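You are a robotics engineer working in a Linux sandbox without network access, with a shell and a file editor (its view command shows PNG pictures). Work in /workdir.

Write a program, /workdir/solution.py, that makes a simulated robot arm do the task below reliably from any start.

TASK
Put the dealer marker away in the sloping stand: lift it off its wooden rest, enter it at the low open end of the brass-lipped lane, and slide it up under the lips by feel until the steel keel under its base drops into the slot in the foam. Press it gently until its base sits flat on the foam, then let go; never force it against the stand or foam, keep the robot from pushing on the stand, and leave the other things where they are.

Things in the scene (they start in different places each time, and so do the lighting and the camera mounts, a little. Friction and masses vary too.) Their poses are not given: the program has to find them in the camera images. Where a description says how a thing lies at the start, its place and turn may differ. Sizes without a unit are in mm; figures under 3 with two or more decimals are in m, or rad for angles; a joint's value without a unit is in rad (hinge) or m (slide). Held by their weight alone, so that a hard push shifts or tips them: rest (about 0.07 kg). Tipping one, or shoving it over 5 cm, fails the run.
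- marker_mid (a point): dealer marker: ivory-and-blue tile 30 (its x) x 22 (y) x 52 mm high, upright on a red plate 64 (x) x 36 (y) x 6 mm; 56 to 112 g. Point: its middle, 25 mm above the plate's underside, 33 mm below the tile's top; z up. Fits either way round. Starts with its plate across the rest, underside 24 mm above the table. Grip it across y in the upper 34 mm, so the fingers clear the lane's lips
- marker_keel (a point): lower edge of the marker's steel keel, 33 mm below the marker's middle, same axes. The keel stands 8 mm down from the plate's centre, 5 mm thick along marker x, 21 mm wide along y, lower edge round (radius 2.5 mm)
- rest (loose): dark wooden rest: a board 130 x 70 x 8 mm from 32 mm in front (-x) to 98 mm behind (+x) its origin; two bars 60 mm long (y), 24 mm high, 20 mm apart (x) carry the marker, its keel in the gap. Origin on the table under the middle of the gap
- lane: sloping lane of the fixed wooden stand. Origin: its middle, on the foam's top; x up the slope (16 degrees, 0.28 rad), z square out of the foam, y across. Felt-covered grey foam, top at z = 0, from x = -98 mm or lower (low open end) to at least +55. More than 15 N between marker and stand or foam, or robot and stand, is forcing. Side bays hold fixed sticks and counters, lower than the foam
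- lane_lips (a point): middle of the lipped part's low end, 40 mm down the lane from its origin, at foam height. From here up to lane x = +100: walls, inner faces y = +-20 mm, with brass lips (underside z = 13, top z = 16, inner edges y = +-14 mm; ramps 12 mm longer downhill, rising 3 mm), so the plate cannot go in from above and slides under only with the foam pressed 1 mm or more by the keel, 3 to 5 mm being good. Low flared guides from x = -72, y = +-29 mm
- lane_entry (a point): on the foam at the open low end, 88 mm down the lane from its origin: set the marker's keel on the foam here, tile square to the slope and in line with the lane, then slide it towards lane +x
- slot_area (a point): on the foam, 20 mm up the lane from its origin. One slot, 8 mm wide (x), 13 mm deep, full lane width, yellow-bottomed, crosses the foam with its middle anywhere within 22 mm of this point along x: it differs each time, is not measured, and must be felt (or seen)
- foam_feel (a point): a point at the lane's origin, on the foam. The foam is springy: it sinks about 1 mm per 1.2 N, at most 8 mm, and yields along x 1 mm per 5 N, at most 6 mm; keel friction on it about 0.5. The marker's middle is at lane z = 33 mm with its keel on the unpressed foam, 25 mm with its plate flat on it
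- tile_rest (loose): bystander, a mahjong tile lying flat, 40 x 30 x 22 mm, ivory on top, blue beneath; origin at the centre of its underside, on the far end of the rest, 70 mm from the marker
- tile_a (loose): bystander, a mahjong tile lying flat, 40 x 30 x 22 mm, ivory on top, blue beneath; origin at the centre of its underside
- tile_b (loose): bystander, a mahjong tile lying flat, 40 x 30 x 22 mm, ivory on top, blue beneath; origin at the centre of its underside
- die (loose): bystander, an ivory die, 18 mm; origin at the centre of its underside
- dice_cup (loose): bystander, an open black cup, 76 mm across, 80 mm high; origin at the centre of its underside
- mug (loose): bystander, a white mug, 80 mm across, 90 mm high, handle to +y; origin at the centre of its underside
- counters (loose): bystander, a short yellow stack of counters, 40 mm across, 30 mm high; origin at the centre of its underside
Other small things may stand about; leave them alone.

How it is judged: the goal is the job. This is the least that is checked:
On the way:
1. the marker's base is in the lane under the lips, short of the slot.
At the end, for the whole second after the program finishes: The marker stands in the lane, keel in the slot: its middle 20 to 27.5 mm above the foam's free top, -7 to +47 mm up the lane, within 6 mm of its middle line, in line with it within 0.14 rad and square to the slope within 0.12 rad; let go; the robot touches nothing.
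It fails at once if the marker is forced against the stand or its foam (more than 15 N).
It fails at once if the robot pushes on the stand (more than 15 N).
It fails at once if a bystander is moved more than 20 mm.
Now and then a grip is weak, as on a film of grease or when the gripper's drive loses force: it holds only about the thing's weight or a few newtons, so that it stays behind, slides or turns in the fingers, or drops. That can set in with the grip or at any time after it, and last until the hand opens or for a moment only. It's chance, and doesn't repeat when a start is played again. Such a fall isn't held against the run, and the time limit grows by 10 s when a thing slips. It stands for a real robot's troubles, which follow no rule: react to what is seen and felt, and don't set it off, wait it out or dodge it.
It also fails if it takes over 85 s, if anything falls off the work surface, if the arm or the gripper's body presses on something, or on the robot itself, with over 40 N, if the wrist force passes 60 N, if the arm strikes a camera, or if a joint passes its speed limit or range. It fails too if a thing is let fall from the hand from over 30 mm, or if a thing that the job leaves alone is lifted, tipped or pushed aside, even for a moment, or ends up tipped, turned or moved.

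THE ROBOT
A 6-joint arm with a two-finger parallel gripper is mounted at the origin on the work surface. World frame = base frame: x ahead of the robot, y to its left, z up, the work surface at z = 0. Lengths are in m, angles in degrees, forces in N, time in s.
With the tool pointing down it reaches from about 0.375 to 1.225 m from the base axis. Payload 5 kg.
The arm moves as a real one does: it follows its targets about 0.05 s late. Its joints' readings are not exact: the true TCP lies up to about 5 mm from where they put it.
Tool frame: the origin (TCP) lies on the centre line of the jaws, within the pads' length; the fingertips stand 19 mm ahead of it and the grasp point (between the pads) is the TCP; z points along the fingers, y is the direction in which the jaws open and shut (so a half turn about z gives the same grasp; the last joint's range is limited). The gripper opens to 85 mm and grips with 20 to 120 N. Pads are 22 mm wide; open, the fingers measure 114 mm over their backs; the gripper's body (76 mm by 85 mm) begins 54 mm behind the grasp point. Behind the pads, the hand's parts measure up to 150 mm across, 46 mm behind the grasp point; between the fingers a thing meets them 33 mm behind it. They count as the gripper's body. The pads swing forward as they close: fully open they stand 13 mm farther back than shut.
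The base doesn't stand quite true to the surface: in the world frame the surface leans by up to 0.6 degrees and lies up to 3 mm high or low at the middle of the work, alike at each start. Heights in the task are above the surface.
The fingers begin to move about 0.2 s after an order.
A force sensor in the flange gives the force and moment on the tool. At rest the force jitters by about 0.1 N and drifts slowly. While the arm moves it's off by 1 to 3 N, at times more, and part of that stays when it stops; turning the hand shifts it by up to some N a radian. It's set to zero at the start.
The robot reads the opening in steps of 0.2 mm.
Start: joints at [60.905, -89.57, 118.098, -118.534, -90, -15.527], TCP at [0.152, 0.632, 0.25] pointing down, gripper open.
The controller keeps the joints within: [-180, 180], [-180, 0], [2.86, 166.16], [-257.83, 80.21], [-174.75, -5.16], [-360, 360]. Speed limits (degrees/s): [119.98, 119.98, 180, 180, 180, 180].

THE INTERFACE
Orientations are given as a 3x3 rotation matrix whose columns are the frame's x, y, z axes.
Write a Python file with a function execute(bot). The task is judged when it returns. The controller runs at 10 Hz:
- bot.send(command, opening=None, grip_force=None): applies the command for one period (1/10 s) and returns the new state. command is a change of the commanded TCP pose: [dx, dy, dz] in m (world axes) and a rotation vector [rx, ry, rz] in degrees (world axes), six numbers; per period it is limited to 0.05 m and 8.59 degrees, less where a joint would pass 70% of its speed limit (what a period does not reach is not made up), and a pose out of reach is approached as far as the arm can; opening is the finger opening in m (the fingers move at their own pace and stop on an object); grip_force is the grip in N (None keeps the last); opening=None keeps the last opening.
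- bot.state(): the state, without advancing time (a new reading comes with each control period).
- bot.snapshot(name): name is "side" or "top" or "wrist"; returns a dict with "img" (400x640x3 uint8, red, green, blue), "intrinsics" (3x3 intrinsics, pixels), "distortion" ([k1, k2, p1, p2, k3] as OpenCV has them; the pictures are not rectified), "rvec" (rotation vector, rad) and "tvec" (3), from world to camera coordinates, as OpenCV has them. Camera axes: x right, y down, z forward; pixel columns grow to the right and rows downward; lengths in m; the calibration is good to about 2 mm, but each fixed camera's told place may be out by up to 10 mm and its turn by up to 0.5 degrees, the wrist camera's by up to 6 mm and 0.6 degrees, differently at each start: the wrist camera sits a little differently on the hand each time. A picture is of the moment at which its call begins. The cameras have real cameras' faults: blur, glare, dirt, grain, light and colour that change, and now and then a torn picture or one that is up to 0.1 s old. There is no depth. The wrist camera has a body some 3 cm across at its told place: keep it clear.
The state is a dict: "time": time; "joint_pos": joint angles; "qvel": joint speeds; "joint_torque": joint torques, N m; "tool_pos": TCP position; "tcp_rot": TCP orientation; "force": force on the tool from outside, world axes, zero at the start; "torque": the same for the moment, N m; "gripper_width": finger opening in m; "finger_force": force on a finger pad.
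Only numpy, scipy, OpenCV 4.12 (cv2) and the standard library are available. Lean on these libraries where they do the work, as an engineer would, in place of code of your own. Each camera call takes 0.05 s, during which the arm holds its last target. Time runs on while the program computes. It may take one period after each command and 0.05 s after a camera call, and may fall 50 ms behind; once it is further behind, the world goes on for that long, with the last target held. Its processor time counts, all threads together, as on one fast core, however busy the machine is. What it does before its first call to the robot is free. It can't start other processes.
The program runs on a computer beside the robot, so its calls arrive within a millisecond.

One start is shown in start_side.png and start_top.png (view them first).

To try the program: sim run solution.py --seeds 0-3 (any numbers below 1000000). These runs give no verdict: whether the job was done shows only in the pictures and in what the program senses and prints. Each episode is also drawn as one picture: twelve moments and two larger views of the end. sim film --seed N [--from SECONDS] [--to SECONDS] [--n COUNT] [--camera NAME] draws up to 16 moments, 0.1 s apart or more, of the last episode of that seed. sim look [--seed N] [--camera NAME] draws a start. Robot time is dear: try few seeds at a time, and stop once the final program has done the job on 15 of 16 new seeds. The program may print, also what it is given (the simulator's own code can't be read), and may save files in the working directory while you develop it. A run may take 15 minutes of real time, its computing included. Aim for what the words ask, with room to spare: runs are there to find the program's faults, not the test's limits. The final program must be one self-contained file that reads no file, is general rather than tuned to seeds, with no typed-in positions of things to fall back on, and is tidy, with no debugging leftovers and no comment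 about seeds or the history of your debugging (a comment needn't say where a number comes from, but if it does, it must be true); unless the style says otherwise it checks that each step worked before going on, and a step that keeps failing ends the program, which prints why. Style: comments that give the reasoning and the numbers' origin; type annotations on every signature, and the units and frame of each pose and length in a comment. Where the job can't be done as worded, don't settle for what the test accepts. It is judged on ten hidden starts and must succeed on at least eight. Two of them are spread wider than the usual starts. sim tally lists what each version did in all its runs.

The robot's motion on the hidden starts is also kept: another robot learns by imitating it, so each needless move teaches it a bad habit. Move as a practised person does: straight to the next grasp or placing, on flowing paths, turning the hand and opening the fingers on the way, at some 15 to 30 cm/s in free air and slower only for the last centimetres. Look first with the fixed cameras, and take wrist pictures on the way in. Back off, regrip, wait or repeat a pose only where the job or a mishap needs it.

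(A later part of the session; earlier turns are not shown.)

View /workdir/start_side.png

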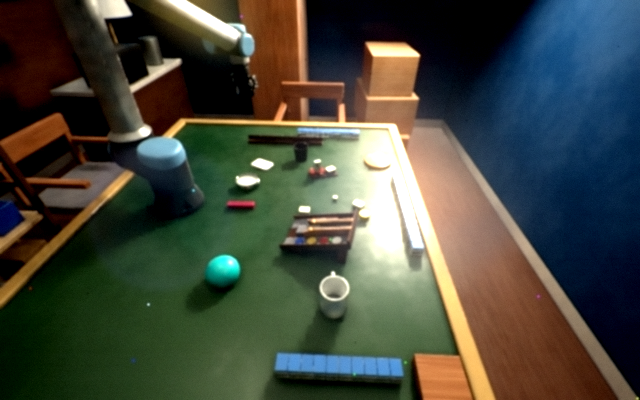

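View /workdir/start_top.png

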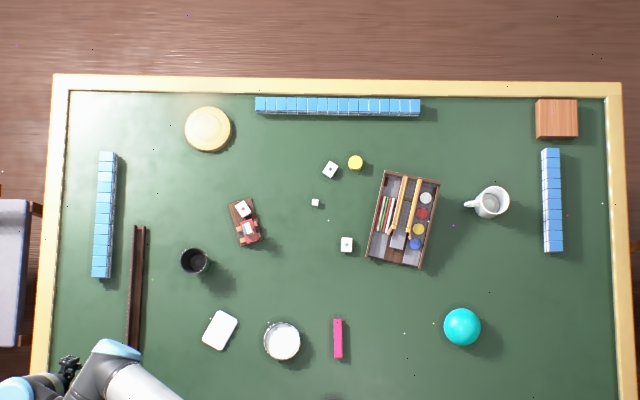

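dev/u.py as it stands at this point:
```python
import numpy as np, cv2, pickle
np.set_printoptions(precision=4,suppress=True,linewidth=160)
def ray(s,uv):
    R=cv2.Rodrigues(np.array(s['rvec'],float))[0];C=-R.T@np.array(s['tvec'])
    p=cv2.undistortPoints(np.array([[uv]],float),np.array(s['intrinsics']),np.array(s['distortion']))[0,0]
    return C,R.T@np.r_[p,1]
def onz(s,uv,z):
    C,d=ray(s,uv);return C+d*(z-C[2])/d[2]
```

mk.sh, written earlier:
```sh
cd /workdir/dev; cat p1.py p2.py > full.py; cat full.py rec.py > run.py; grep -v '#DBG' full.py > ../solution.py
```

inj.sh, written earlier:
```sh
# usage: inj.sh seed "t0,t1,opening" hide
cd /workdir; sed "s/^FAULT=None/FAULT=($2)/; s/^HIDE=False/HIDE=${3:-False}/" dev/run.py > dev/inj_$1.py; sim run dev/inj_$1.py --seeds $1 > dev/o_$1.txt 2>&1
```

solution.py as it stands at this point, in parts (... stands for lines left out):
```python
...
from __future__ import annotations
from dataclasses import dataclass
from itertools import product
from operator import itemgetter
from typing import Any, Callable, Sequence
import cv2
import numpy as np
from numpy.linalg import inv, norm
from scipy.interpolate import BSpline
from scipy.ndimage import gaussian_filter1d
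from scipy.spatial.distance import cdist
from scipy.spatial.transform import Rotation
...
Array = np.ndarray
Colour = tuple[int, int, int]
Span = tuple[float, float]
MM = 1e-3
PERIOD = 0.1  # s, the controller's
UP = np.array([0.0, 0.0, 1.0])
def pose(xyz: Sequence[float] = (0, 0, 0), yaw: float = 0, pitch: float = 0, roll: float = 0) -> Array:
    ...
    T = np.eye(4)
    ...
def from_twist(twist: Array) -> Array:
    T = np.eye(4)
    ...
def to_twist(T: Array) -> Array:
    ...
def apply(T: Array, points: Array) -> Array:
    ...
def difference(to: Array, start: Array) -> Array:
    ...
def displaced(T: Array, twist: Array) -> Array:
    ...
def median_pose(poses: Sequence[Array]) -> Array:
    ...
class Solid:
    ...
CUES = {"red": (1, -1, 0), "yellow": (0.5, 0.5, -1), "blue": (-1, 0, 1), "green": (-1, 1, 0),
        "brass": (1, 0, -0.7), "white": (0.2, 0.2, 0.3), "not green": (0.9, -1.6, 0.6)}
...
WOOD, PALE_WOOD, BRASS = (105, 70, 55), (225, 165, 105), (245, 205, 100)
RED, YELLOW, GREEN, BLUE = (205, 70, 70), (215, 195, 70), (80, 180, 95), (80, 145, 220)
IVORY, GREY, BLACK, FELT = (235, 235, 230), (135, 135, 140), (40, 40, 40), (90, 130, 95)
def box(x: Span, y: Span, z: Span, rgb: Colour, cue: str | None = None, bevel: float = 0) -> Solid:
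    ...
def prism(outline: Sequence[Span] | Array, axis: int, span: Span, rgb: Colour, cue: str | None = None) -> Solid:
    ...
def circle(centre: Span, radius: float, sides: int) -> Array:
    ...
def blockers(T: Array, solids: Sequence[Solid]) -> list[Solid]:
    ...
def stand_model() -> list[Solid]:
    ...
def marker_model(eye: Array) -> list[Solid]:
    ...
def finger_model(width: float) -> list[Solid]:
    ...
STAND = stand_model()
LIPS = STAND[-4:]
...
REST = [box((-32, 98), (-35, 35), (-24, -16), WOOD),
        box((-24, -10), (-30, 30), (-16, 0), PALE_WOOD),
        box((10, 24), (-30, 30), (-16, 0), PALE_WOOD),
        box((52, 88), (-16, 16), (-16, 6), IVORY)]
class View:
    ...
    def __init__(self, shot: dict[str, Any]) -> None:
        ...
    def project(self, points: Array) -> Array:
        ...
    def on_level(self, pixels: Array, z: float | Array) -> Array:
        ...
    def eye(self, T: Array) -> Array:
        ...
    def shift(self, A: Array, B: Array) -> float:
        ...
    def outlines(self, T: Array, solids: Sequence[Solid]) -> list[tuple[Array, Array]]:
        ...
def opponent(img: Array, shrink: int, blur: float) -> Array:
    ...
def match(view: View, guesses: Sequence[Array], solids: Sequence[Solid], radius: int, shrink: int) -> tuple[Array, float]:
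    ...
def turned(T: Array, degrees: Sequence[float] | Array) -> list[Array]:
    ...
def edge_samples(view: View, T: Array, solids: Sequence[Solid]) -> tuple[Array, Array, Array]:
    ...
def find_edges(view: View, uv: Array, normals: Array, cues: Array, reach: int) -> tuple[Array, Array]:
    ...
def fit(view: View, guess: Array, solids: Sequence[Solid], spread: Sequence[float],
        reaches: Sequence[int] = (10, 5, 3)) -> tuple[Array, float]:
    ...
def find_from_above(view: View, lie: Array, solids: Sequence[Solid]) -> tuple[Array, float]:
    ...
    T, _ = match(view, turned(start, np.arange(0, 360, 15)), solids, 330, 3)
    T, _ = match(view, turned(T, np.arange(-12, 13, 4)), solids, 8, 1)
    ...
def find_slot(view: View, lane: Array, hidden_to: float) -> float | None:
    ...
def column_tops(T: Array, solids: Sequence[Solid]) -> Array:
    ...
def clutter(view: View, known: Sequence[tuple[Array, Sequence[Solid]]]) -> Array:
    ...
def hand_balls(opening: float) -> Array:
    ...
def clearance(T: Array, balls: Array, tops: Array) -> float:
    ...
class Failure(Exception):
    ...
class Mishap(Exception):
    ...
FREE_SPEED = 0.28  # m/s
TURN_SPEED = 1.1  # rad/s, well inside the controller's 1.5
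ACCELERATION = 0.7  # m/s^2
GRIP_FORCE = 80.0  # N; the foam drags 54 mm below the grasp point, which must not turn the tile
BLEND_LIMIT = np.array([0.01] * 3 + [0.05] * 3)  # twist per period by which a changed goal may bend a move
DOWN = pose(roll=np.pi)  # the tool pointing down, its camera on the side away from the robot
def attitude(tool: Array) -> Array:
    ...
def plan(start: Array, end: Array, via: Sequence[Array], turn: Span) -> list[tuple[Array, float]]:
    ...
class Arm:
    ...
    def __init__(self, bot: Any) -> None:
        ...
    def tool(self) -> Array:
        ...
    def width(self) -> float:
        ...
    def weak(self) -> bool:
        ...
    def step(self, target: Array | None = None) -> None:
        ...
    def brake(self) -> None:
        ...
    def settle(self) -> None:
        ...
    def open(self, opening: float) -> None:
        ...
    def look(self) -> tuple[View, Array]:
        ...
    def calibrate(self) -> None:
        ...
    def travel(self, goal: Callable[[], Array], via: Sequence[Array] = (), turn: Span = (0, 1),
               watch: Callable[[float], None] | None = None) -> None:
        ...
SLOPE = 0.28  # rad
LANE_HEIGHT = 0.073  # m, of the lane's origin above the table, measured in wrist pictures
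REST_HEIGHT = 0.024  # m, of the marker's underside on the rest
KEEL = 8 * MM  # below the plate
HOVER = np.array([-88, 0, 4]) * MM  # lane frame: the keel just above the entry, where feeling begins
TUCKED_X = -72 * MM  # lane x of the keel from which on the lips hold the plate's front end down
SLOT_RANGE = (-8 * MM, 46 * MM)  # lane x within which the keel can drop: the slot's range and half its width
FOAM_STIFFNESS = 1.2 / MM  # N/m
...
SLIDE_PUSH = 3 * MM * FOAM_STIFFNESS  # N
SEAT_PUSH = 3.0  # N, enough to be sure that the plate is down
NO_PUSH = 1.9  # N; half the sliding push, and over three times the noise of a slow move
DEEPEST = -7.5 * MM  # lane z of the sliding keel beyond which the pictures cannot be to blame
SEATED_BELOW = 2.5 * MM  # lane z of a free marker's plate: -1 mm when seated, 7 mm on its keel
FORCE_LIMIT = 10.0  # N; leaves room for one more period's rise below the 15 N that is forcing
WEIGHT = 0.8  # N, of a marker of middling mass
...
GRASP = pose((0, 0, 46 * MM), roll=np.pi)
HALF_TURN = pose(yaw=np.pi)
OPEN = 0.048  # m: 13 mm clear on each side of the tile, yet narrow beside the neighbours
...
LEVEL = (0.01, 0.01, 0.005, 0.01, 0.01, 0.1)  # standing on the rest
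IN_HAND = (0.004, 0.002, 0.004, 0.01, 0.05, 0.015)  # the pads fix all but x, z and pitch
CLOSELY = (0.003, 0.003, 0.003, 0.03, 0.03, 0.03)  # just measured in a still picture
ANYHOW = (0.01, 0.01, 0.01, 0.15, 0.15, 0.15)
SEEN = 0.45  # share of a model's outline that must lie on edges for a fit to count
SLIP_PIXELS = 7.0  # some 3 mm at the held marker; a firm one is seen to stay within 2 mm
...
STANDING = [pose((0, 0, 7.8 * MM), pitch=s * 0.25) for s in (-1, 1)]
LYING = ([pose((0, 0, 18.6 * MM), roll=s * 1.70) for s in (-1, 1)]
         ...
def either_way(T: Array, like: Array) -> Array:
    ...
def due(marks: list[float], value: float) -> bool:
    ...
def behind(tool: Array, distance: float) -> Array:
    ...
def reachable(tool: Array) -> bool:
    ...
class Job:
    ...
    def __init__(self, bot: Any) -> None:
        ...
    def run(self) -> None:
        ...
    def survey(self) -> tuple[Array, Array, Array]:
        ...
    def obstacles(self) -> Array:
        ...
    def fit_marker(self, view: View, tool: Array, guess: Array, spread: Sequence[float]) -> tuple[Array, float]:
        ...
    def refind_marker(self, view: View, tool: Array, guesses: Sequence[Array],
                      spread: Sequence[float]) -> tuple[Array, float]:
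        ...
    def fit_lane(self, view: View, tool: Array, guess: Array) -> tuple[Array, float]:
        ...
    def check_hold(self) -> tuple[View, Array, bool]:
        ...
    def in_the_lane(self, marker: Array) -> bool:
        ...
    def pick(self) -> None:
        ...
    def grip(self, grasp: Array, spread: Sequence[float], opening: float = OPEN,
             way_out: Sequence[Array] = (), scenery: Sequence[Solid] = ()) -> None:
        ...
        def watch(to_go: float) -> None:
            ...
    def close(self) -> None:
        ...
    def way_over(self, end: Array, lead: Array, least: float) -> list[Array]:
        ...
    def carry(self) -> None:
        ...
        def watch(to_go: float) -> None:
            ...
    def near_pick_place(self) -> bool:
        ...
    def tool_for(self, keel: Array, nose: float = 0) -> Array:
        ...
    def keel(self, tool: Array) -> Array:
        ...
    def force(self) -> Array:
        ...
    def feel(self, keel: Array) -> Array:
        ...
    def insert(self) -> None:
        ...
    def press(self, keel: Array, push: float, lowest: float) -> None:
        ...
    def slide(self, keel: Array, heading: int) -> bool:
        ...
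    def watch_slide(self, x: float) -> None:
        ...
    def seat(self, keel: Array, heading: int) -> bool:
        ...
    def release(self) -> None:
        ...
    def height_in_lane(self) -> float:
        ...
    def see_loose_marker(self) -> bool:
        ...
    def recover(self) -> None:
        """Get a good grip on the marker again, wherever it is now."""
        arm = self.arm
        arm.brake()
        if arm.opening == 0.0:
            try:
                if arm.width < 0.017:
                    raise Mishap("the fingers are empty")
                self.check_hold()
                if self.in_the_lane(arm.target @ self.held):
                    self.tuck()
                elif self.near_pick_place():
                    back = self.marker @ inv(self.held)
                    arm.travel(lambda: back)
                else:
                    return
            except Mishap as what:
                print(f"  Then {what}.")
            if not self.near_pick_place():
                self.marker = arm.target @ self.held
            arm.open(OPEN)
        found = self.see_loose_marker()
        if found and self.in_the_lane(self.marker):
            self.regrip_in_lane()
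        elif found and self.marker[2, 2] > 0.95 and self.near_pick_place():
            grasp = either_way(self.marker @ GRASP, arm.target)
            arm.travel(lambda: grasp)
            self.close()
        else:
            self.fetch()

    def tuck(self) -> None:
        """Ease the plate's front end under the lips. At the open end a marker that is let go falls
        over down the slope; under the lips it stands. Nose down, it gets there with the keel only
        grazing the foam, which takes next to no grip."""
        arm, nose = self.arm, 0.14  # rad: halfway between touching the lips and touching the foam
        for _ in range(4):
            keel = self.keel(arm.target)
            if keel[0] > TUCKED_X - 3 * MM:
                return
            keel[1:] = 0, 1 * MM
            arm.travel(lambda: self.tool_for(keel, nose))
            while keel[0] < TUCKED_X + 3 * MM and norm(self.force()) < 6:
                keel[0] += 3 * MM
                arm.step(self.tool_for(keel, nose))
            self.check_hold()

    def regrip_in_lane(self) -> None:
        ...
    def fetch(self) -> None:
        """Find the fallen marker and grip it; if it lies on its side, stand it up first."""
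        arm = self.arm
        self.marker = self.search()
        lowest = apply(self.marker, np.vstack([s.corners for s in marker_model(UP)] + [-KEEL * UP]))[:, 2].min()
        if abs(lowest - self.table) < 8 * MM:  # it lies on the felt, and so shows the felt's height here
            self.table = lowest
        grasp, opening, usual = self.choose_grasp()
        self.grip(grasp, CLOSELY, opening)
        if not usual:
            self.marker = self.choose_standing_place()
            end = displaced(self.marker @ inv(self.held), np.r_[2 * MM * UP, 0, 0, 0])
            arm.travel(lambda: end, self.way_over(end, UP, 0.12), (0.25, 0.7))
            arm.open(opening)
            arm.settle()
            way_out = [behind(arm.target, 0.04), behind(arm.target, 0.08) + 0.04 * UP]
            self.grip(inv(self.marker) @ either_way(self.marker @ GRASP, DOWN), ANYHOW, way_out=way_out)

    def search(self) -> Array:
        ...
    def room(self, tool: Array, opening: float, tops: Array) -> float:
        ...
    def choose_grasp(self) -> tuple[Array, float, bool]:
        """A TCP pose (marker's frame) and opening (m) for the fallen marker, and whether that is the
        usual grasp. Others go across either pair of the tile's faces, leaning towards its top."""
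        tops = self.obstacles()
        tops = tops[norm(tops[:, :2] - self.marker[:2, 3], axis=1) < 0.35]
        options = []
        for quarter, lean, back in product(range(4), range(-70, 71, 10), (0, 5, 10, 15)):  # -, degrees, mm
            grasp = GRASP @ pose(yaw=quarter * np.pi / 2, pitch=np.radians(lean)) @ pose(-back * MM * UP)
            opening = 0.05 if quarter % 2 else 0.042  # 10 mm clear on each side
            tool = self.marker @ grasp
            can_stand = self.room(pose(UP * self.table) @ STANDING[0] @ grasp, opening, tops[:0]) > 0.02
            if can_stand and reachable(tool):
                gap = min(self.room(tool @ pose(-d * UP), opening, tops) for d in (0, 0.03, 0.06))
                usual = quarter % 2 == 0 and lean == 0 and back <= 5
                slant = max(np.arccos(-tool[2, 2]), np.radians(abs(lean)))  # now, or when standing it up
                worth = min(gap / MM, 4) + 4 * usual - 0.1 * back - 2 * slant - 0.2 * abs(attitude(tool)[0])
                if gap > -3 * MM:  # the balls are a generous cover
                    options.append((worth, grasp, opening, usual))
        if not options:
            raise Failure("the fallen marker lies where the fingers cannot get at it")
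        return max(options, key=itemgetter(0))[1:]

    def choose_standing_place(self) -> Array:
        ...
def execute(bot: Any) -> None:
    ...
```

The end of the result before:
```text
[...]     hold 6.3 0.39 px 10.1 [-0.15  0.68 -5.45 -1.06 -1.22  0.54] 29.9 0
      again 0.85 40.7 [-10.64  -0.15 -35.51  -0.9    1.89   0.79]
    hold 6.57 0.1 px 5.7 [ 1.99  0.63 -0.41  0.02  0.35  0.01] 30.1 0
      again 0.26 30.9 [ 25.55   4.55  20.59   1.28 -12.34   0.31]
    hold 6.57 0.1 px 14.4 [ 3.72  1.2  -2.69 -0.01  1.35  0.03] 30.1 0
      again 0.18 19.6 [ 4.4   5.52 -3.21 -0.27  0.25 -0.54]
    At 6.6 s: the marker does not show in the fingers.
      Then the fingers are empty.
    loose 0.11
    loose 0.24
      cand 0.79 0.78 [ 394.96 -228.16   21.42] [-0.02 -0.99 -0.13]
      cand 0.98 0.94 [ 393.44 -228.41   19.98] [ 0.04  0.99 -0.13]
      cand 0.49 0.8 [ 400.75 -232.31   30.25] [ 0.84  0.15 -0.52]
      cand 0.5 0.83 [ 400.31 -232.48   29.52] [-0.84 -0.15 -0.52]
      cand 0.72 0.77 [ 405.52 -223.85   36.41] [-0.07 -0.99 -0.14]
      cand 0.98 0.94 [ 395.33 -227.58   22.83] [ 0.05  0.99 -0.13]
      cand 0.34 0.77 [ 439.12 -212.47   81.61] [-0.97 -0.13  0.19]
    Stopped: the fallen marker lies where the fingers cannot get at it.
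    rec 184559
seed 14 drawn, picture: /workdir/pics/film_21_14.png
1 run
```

```bash
cd /workdir/dev; python3 -c "
from u import *
l,sh=pickle.load(open('../data/r187034.pkl','rb'))
for i,(a,s) in enumerate(l):
  if np.linalg.norm(s['force']-l[i-3][1]['force'])>9 and i>3: print(round(s['time'],2),a[1],s['tool_pos'],s['tcp_rot'][:,2],round(s['gripper_width'],4),round(s['finger_force'],1),s['force'].round(1),s['torque'].round(1))
J=np.array([s['joint_pos'] for a,s in l]);print(J.min(0),J.max(0))
"; cat > t7.py <<'E'
from u import *
from full import *
l,sh=pickle.load(open('../data/r184559.pkl','rb'))
class B:
    def state(s): return dict(tool_pos=np.array((0.1525,0.6319,0.2503)),tcp_rot=Rotation.from_matrix([[ 0.2346,  0.9721,  0.0001],[ 0.9721, -0.2346,  0.0001],[ 0.0001,  0.    , -1.    ]]).as_matrix(),gripper_width=.0854)
    def snapshot(s,n): return [x for m,x,_ in sh if m==n][0]
j=Job(B());v=View(sh[-1][1]);T=pose((.394,-.228,.02))@LYING[1]
T,_=match(v,turned(T,np.arange(0,360,5)),marker_model(v.eye(T)),20,2);T,q=fit(v,T,marker_model(v.eye(T)),ANYHOW);print(T,q)
tops=j.obstacles()
for quarter,lean in product((1,3),range(-70,71,10)):
    g=GRASP @ pose(yaw=quarter * np.pi / 2, pitch=np.radians(lean)) @ pose(-.01 * UP);t=T@g
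    if t[2,2]<-.3: print(quarter,lean,reachable(t),norm(behind(t,.28)[:2]),j.room(t,.05,tops),j.room(t,.05,tops[:0]),j.room(STANDING[0]@g,.05,tops[:0]),[round(clearance(t,b[None],tops)*1e3) for b in hand_balls(.05)])
E
python3 t7.py; cd ..; sim film --seed 13 --from 11 --to 22 --n 16 --camera wrist
```

```text
4.4 0.0 [0.5161 0.2467 0.0799] [-0.0024 -0.0122 -0.9999] 0.0208 78.1 [ 4.8  2.7 -1.7] [-0.   0.  -0.1]
17.78 0.0 [0.5023 0.0694 0.0612] [-0.1217 -0.8669 -0.4834] 0.0282 83.1 [-3.7  7.7 45.4] [-9.6  3.7 -3.3]
17.88 0.05 [0.5028 0.0694 0.0611] [-0.1205 -0.8673 -0.4829] 0.0282 83.3 [-4.2  6.6 47.6] [-10.4   3.7  -3.2]
17.98 0.05 [0.5028 0.0694 0.0612] [-0.1205 -0.8672 -0.4832] 0.0282 83.0 [-3.3  6.  44.6] [-9.7  3.4 -2.9]
18.08 0.05 [0.5019 0.0696 0.0599] [-0.1227 -0.866  -0.4848] 0.0414 0.0 [ 8.3  4.6 -3.3] [ 1.9 -0.5 -0.2]
18.18 0.05 [0.5017 0.0696 0.0596] [-0.123  -0.866  -0.4847] 0.0499 0.0 [ 8.2  4.6 -3.4] [ 1.9 -0.5 -0.2]
18.28 0.048 [0.5018 0.0711 0.0604] [-0.1233 -0.866  -0.4846] 0.0501 0.0 [ 8.2  4.3 -3.8] [ 1.9 -0.5 -0.2]
22.68 0.0 [0.5018 0.0569 0.062 ] [-0.2531 -0.0097 -0.9674] 0.021 78.8 [ 5.8  3.4 -3.5] [-0.  -0.6 -0.1]
[ -44.874  -107.7556  118.2419 -157.8287 -144.7716  -31.9397] [  60.6662  -69.6912  146.1616 -106.1461  -58.6389  116.2996]
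calib 0.925531914893617 [-4.9164  2.1126 -0.6121]
top 0.7384634613990784 0.7599906921386719 [0.6415 0.1645 0.024  0.     0.     0.192 ] [ 0.6316 -0.1586  0.073   0.0318 -0.2788  0.2254]
[[ 0.9717 -0.0604 -0.2282  0.3918]
 [-0.2342 -0.1253 -0.9641 -0.2294]
 [ 0.0297  0.9903 -0.1359  0.0249]
 [ 0.      0.      0.      1.    ]] 0.9724770642201835
1 30 True 0.6201200086766014 -0.034057746447516565 -0.034057746447516565 0.03344765201934636 [69, 66, 51, 41, 36, 31, 7, -19, -33, -8, 37, 34]
1 40 True 0.6027968759922621 -0.034624937054338445 -0.006602708271499166 0.03286670237739806 [70, 65, 52, 42, 37, 29, 9, -20, -35, -14, 33, 35]
1 50 True 0.5809236170344854 -0.03522071677360913 0.004934790624131844 0.032508427146477836 [70, 64, 53, 43, 37, 28, 10, -20, -35, -7, 40, 33]
1 60 True 0.5558128691324233 -0.030631765828628362 0.005355839974498758 0.032383712338181166 [70, 64, 54, 45, 37, 27, 12, -19, -31, 6, 54, 28]
1 70 True 0.529066330174738 -0.022071775423982736 0.006003205381185495 0.03249634734884944 [71, 63, 55, 47, 37, 25, 14, -18, -22, 21, 71, 22]
3 -70 True 0.529066330174738 -0.022071775423982736 0.006003205381185498 -0.009415461875120754 [25, 37, 14, -18, 63, 71, 55, 47, -22, 21, 71, 72]
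3 -60 True 0.5558128691324233 -0.030631765828628362 0.005355839974498758 0.017091411480012586 [27, 37, 12, -19, 64, 70, 54, 45, -31, 6, 54, 63]
3 -50 True 0.5809236170344854 -0.03522071677360913 0.004934790624131844 0.032508427146477836 [28, 37, 10, -20, 64, 70, 53, 43, -35, -7, 40, 55]
3 -40 True 0.6027968759922621 -0.034624937054338445 0.004752850701534402 0.03286670237739806 [29, 37, 9, -20, 65, 70, 52, 42, -35, -14, 33, 45]
3 -30 True 0.6201200086766014 -0.03287995392315815 0.004815548359188511 0.03344765201934636 [31, 36, 7, -19, 66, 69, 51, 41, -33, -8, 37, 31]
picture: /workdir/pics/part_1_13.png
```

```bash
cd /workdir/dev; python3 - <<'E'
def R(a,b):
    global s
    assert s.count(a)==1,(a,s.count(a)); s=s.replace(a,b)
s=open('p2.py').read()
R('''            end = displaced(self.marker @ inv(self.held), np.r_[2 * MM * UP, 0, 0, 0])
            arm.travel(lambda: end, self.way_over(end, UP, 0.12), (0.25, 0.7))
            arm.open(opening)
            arm.settle()
''','''            end = pose(SET_DOWN * UP) @ self.marker @ inv(self.held)
            arm.travel(lambda: end, self.way_over(end, UP, 0.12), (0.25, 0.7))
            self.set_down()
            arm.open(opening)
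            arm.settle()
''')
R('''                    back = self.marker @ inv(self.held)
                    arm.travel(lambda: back)
''','''                    self.put_back()
''')
R('''    def tuck(self)''','''    def put_back(self) -> None:
        """Return the marker, barely lifted, to where it stood."""
        arm = self.arm
        back = self.marker @ inv(self.held)
        lifted = (arm.target - back)[2, 3]
        if lifted > 3 * MM:  # from lower down it may as well be let go
            arm.travel(lambda: pose(min(lifted, SET_DOWN) * UP) @ back)
            self.set_down()

    def set_down(self) -> None:
        """Lower the held marker, from at most SET_DOWN above a hard surface, until it is felt to touch."""
        arm = self.arm
        arm.step()
        free = arm.state["force"][2]
        for _ in range(round(SET_DOWN / MM) + 3):
            arm.step(pose(-MM * UP) @ arm.target)
            if arm.state["force"][2] > free + 1.5:
                return

    def tuck(self)''')
R("WEIGHT = ","SET_DOWN = 6 * MM  # above a hard surface, twice a picture's error in height, setting down goes on by feel\nWEIGHT = ")
R("min(gap / MM, 4)","min(gap / MM, 6)")
open('p2.py','w').write(s)
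E
sh mk.sh; sh inj.sh 15 "2.8,99,.0219" True; sh inj.sh 16 "4.8,99,.0219" True; for s in 15 16; do grep -vE '^ *(lane|slot|pick)' o_$s.txt; done
```

```text
seed 15: ran (22.12 s, 0.17 s of it while the program computed)
  peaks (forces smoothed over 0.04 s; joint_speed as a share of its limit): {'wrist_N': 5.89, 'joint_speed': 0.37}
  printed:
    calib 0.9081632653061225 [-1.12 -4.76 -3.47]
    top 0.7476330399513245 0.7159988284111023 [ 0.54 -0.35  0.02  0.    0.   -0.24] [ 0.57  0.35  0.07 -0.04 -0.28 -0.26]
    hold 6.17 0.79 px 3.3 [ 0.58  0.4  -0.26  0.1   0.44 -0.15] 20.8 78
    hold 8.93 0.8 px 4.7 [0.89 0.1  0.15 0.1  1.01 0.05] 21.0 78
    hold 9.18 0.86 px 3.3 [ 0.68  0.01 -0.41  0.03  0.27 -0.01] 21.0 78
    hold 9.43 0.81 px 3.4 [ 0.59 -0.07 -0.25  0.01  0.53 -0.01] 21.0 78
    hold 9.78 0.87 px 2.9 [ 0.74  0.07  0.15  0.05  0.49 -0.05] 21.0 78
    hold 10.12 0.87 px 4.0 [ 0.45 -0.02 -0.2   0.03  0.91 -0.02] 21.0 78
      10.38 [-88.     0.     1.69] [-0.4 -0.3 -0. ] 78 21.0
      10.47 [-88.     0.     0.39] [-0.1 -0.4  0.3] 78 21.0
      10.57 [-88.     0.    -0.91] [ 0.  -0.6  1.6] 78 21.0
      10.68 [-88.     0.    -1.75] [-0.1 -0.7  1.7] 78 21.0
      10.78 [-88.     0.    -2.52] [-0.4 -0.8  2.6] 78 21.0
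      10.88 [-88.     0.    -2.93] [-0.6 -0.9  4.3] 78 21.0
      10.97 [-86.     0.    -2.93] [-2.8 -0.9  4.8] 78 21.0
      11.07 [-82.     0.    -2.78] [-2.4 -0.2  3.1] 78 21.0
      11.18 [-77.     0.    -2.84] [-1.8 -0.7  3.2] 78 21.0
      11.28 [-72.     0.    -2.89] [-1.   0.1  2.9] 78 21.0
      11.38 [-67.     0.    -2.98] [-1.1 -1.4  2.1] 78 21.0
    hold 11.38 0.85 px 9.8 [-6.33 -0.06 -2.2   0.19  5.55  0.2 ] 21.0 78
      again 0.83 12.3 [-5.79  0.04  0.49  0.3   7.81  0.64]
    At 11.4 s: the marker slips in the fingers.
    hold 11.53 0.8 px 1.1 [-0.52 -0.01 -0.04  0.03  0.82  0.11] 21.0 78
    loose 0.88
    free [-74.61  -0.05   8.61   0.97  -1.15   0.58]
      12.93 [-88.     0.    -2.11] [ 2.4 -0.1  0.2] 81 20.8
      13.03 [-88.     0.    -3.41] [-0.2  0.   3.2] 81 20.8
      13.12 [-86.     0.    -3.41] [-2.  -0.1  3.4] 81 20.8
      13.22 [-82.     0.    -3.43] [-1.3  0.2  4.1] 81 20.8
      13.32 [-77.     0.    -3.37] [-2.2 -0.6  3.2] 81 20.8
      13.43 [-72.     0.    -3.42] [-2.3  0.1  3.3] 81 20.8
      13.53 [-67.     0.    -3.45] [-2.9  0.4  2.7] 81 20.8
    hold 13.53 0.76 px 14.5 [-3.69  0.35  1.08 -0.   -1.02  0.1 ] 20.8 81
      again 0.79 15.2 [-3.7   0.3   0.65 -0.18 -1.64  0.04]
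    At 13.5 s: the marker slips in the fingers.
    hold 13.68 0.78 px 0.3 [ 0.06  0.05  0.   -0.    0.02 -0.01] 20.8 81
    loose 0.84
    free [-71.08   0.87   7.01   0.88   4.76   0.21]
      14.97 [-71.08   0.    -1.95] [ 0.1 -0.9  1.6] 81 21.0
      15.07 [-71.08   0.    -2.8 ] [ 0.4 -0.9  2.5] 81 21.0
      15.18 [-71.08   0.    -3.24] [-0.3 -0.5  3.1] 81 21.0
      15.28 [-69.08   0.    -3.24] [-1.6 -0.3  3.4] 81 21.0
      15.38 [-65.08   0.    -3.27] [-2.1 -0.3  4.1] 81 21.0
      15.47 [-60.08   0.    -3.21] [-1.8 -0.4  4.3] 81 21.0
      15.57 [-55.08   0.    -3.13] [-2.4 -0.5  3.6] 81 21.0
      15.68 [-50.08   0.    -3.13] [-2.7 -0.5  2.7] 81 21.0
    hold 15.68 0.78 px 3.1 [-1.32  0.58  0.04  0.25  0.4   0.24] 21.0 81
      15.82 [-45.08   0.    -3.24] [-2.4  0.5  3.4] 81 21.0
      15.93 [-40.08   0.    -3.27] [-1.9 -0.7  3.7] 81 21.0
      16.02 [-35.08   0.    -3.25] [-2.7 -1.7  4.3] 81 21.0
      16.12 [-30.08  -0.03  -3.16] [-2.7  0.   3.3] 81 21.0
      16.23 [-25.08  -0.03  -3.2 ] [-2.3  0.1  3.3] 81 21.0
    hold 16.23 0.76 px 3.1 [-1.13  0.2   0.11  0.2   0.02  0.09] 21.0 81
      16.38 [-20.08  -0.03  -3.24] [-2.6 -0.1  3.5] 81 21.0
      16.48 [-15.08  -0.03  -3.25] [-2.2  0.2  3.5] 81 21.0
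      16.57 [-10.08  -0.03  -3.26] [-2.5 -0.5  3.3] 81 21.0
      16.68 [-5.08 -0.03 -3.3 ] [-2.5 -0.5  4.6] 81 21.0
      16.77 [-0.53 -0.03 -3.17] [-1.9  0.   1.2] 24 21.7
    At 16.8 s: the grip has gone weak.
    hold 16.88 0.64 px 13.3 [-5.74 -0.29  0.44  0.16  0.92  0.25] 21.0 84
      again 0.68 12.3 [-5.96 -0.23  0.59  0.25  1.92  0.55]
    loose 0.83
    free [-7.39 -0.58  7.34  0.79  0.69  1.26]
      18.27 [-7.39  0.   -1.74] [ 0.2 -0.4  2.2] 81 20.8
      18.38 [-7.39  0.   -2.34] [ 0.5 -0.7  2.8] 81 20.8
      18.48 [-5.39  0.   -2.34] [-1.1  0.1  3.4] 81 20.8
      18.57 [-1.39  0.   -2.37] [-1.7 -0.5  3.5] 81 20.8
      18.68 [ 0.94  0.   -2.38] [-0.8 -0.4  3.5] 81 20.8
      18.77 [ 2.44  0.   -2.39] [-1.2 -0.4  3.4] 81 20.8
      18.88 [ 3.94  0.   -2.39] [-0.2 -0.1  2.4] 81 20.8
      18.98 [ 5.44  0.   -2.39] [ 0.1 -1.2  0.8] 81 20.8
      19.07 [ 7.44  0.   -2.39] [-0.4 -0.6  0.2] 81 20.8
      19.18 [ 7.44  0.   -3.54] [ 0.3 -0.8 -0.2] 81 20.8
      19.27 [ 7.44  0.   -4.84] [-0.6 -0.7  0.1] 81 20.8
      19.38 [ 7.44  0.   -6.05] [-0.1  0.   0.5] 81 20.8
      19.48 [ 7.44  0.   -7.09] [0.1 0.3 0.4] 81 20.8
      19.57 [ 7.44  0.   -8.16] [-0.5 -0.3  0.9] 81 20.8
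      19.68 [ 7.44  0.   -9.02] [-0.3 -0.7  2.5] 81 20.8
    loose 0.91
    free [5.96 0.49 0.31 0.59 1.45 1.16]
    The marker is seated in the lane.
    rec 186723
seed 15 drawn, picture: /workdir/pics/film_22_15.png
1 run
seed 16: ran (15.29 s, 0.14 s of it while the program computed)
  peaks (forces smoothed over 0.04 s; joint_speed as a share of its limit): {'wrist_N': 6.66, 'joint_speed': 0.32}
  printed:
    calib 0.9247311827956989 [-5.17 -0.31 -3.  ]
    top 0.7455387711524963 0.7338125109672546 [0.46 0.3  0.02 0.   0.   0.52] [ 0.58 -0.19  0.07 -0.01 -0.28 -0.1 ]
    hold 3.94 0.92 px 1.2 [ 0.22  0.13 -0.51  0.06 -0.18  0.05] 20.8 78
    hold 5.79 0.79 px 1.4 [ 0.72  0.37  0.52 -0.12 -0.06 -0.1 ] 20.8 78
    hold 6.04 0.79 px 1.2 [ 0.62  0.15  0.62 -0.06  0.34 -0.03] 20.8 78
    hold 6.29 0.77 px 0.9 [ 0.73 -0.1   0.48 -0.22 -0.49 -0.05] 20.8 78
    hold 6.64 0.85 px 1.0 [ 0.56 -0.04  0.09 -0.24 -0.22  0.02] 20.8 78
    hold 6.99 0.84 px 1.0 [ 0.23 -0.13  0.02 -0.31  0.11  0.21] 20.8 78
      7.24 [-88.     0.     2.71] [-0.1 -0.5 -0.1] 78 20.8
      7.34 [-88.     0.     1.41] [-0.1 -0.  -0.2] 78 20.8
      7.44 [-88.     0.     0.11] [0.  0.2 0.4] 78 20.8
      7.54 [-88.     0.    -1.19] [-0.6  0.1  2. ] 78 20.8
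      7.64 [-88.     0.    -1.86] [-0.3  0.3  2.8] 78 20.8
      7.74 [-86.     0.    -1.86] [-0.8 -0.5  3. ] 78 20.8
      7.84 [-82.     0.    -1.94] [-1.7 -0.7  2.7] 79 20.8
      7.94 [-77.     0.    -2.05] [-1.6 -0.1  2.5] 79 20.8
      8.04 [-72.     0.    -2.19] [-1.8 -0.4  3.2] 79 20.8
      8.14 [-67.     0.    -2.25] [-2.7  0.4  3.3] 79 20.8
    hold 8.14 0.84 px 1.4 [ 0.14  0.05  0.17 -0.2   0.48  0.12] 20.8 79
      8.29 [-62.     0.    -2.29] [-2.7  0.1  4.4] 79 20.8
      8.39 [-57.     0.    -2.19] [-2.6 -1.   4.4] 79 20.8
      8.49 [-52.     0.    -2.09] [-3.2  0.1  3.4] 78 21.0
      8.59 [-47.     0.    -2.11] [-2.5  0.1  4.1] 78 21.0
      8.69 [-42.     0.    -2.05] [-1.1 -0.3  2.5] 78 21.0
    hold 8.69 0.81 px 1.0 [-0.99 -0.1  -0.96 -0.25  0.41 -0.06] 21.0 78
      8.84 [-37.     0.    -2.19] [-1.7 -0.2  2.5] 78 21.0
      8.94 [-32.     0.    -2.33] [-1.2 -0.1  2.6] 78 21.0
      9.04 [-27.     0.    -2.45] [-1.   0.4  2.5] 78 21.0
      9.14 [-22.    0.   -2.6] [-1.4  0.1  2.8] 78 21.0
      9.24 [-17.    0.   -2.7] [-3.9 -0.2 -2.9] 78 21.0
    hold 9.24 0.74 px 12.5 [-8.87 -0.48 -4.08 -0.14  3.81  0.1 ] 21.0 78
      again 0.74 12.8 [-9.68 -0.62 -4.98 -0.23  4.84  0.28]
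    At 9.2 s: the marker slips in the fingers.
    hold 9.39 0.74 px 0.5 [ 0.12  0.    0.16 -0.03  0.18 -0.03] 21.0 78
    loose 0.68
    free [-29.48  -0.52   6.5   -0.22  -0.21   1.97]
      10.89 [-29.48   0.    -1.92] [-0.3  0.9  2.6] 81 20.8
      10.99 [-29.48   0.    -2.36] [-0.6  1.   3.4] 81 20.8
      11.09 [-27.48   0.    -2.36] [-1.9 -0.3  3.2] 81 20.8
      11.19 [-23.48   0.    -2.41] [-2.   0.5  2.8] 81 20.8
      11.29 [-18.48   0.    -2.51] [-1.8  0.1  2.6] 81 20.8
      11.39 [-13.48   0.    -2.63] [-1.7  1.1  2.8] 81 20.8
      11.49 [-8.48  0.   -2.74] [-1.8  0.5  2.8] 81 20.8
    hold 11.49 0.76 px 1.2 [ 0.69  0.25  0.63 -0.23 -0.23  0.1 ] 20.8 81
      11.64 [-4.14  0.   -2.84] [-2.8 -0.1  3.3] 81 20.8
      11.74 [-2.41  0.   -2.88] [-1.6 -0.3  4. ] 81 20.8
      11.84 [-0.91  0.   -2.83] [-1.3 -0.4  3.8] 81 20.8
      11.94 [ 0.59  0.   -2.81] [-0.9  0.6  3.3] 81 20.8
      12.04 [ 2.09  0.   -2.81] [-0.5  0.4  1.5] 81 20.8
      12.14 [ 4.09  0.   -2.81] [-0.6  0.4  0.5] 81 20.8
      12.24 [ 4.09  0.   -3.83] [-0.7  0.7  0.9] 81 20.8
      12.34 [ 4.09  0.   -4.71] [-0.7  0.1  0.7] 81 20.8
      12.44 [ 4.09  0.   -5.66] [-0.9  0.2  0.9] 81 20.8
      12.54 [ 4.09  0.   -6.54] [-0.3  0.2  0.9] 81 20.8
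      12.64 [ 4.09  0.   -7.43] [-0.6  0.3  0.5] 81 20.8
      12.74 [ 4.09  0.   -8.48] [-0.3  0.2  1.1] 81 20.8
      12.84 [ 4.09  0.   -9.25] [-0.6  0.2  2.5] 81 20.8
    loose 0.76
    free [ 2.52 -0.7  -2.05  0.03 -0.03  1.79]
    The marker is seated in the lane.
    rec 183120
seed 16 drawn, picture: /workdir/pics/film_23_16.png
1 run
```

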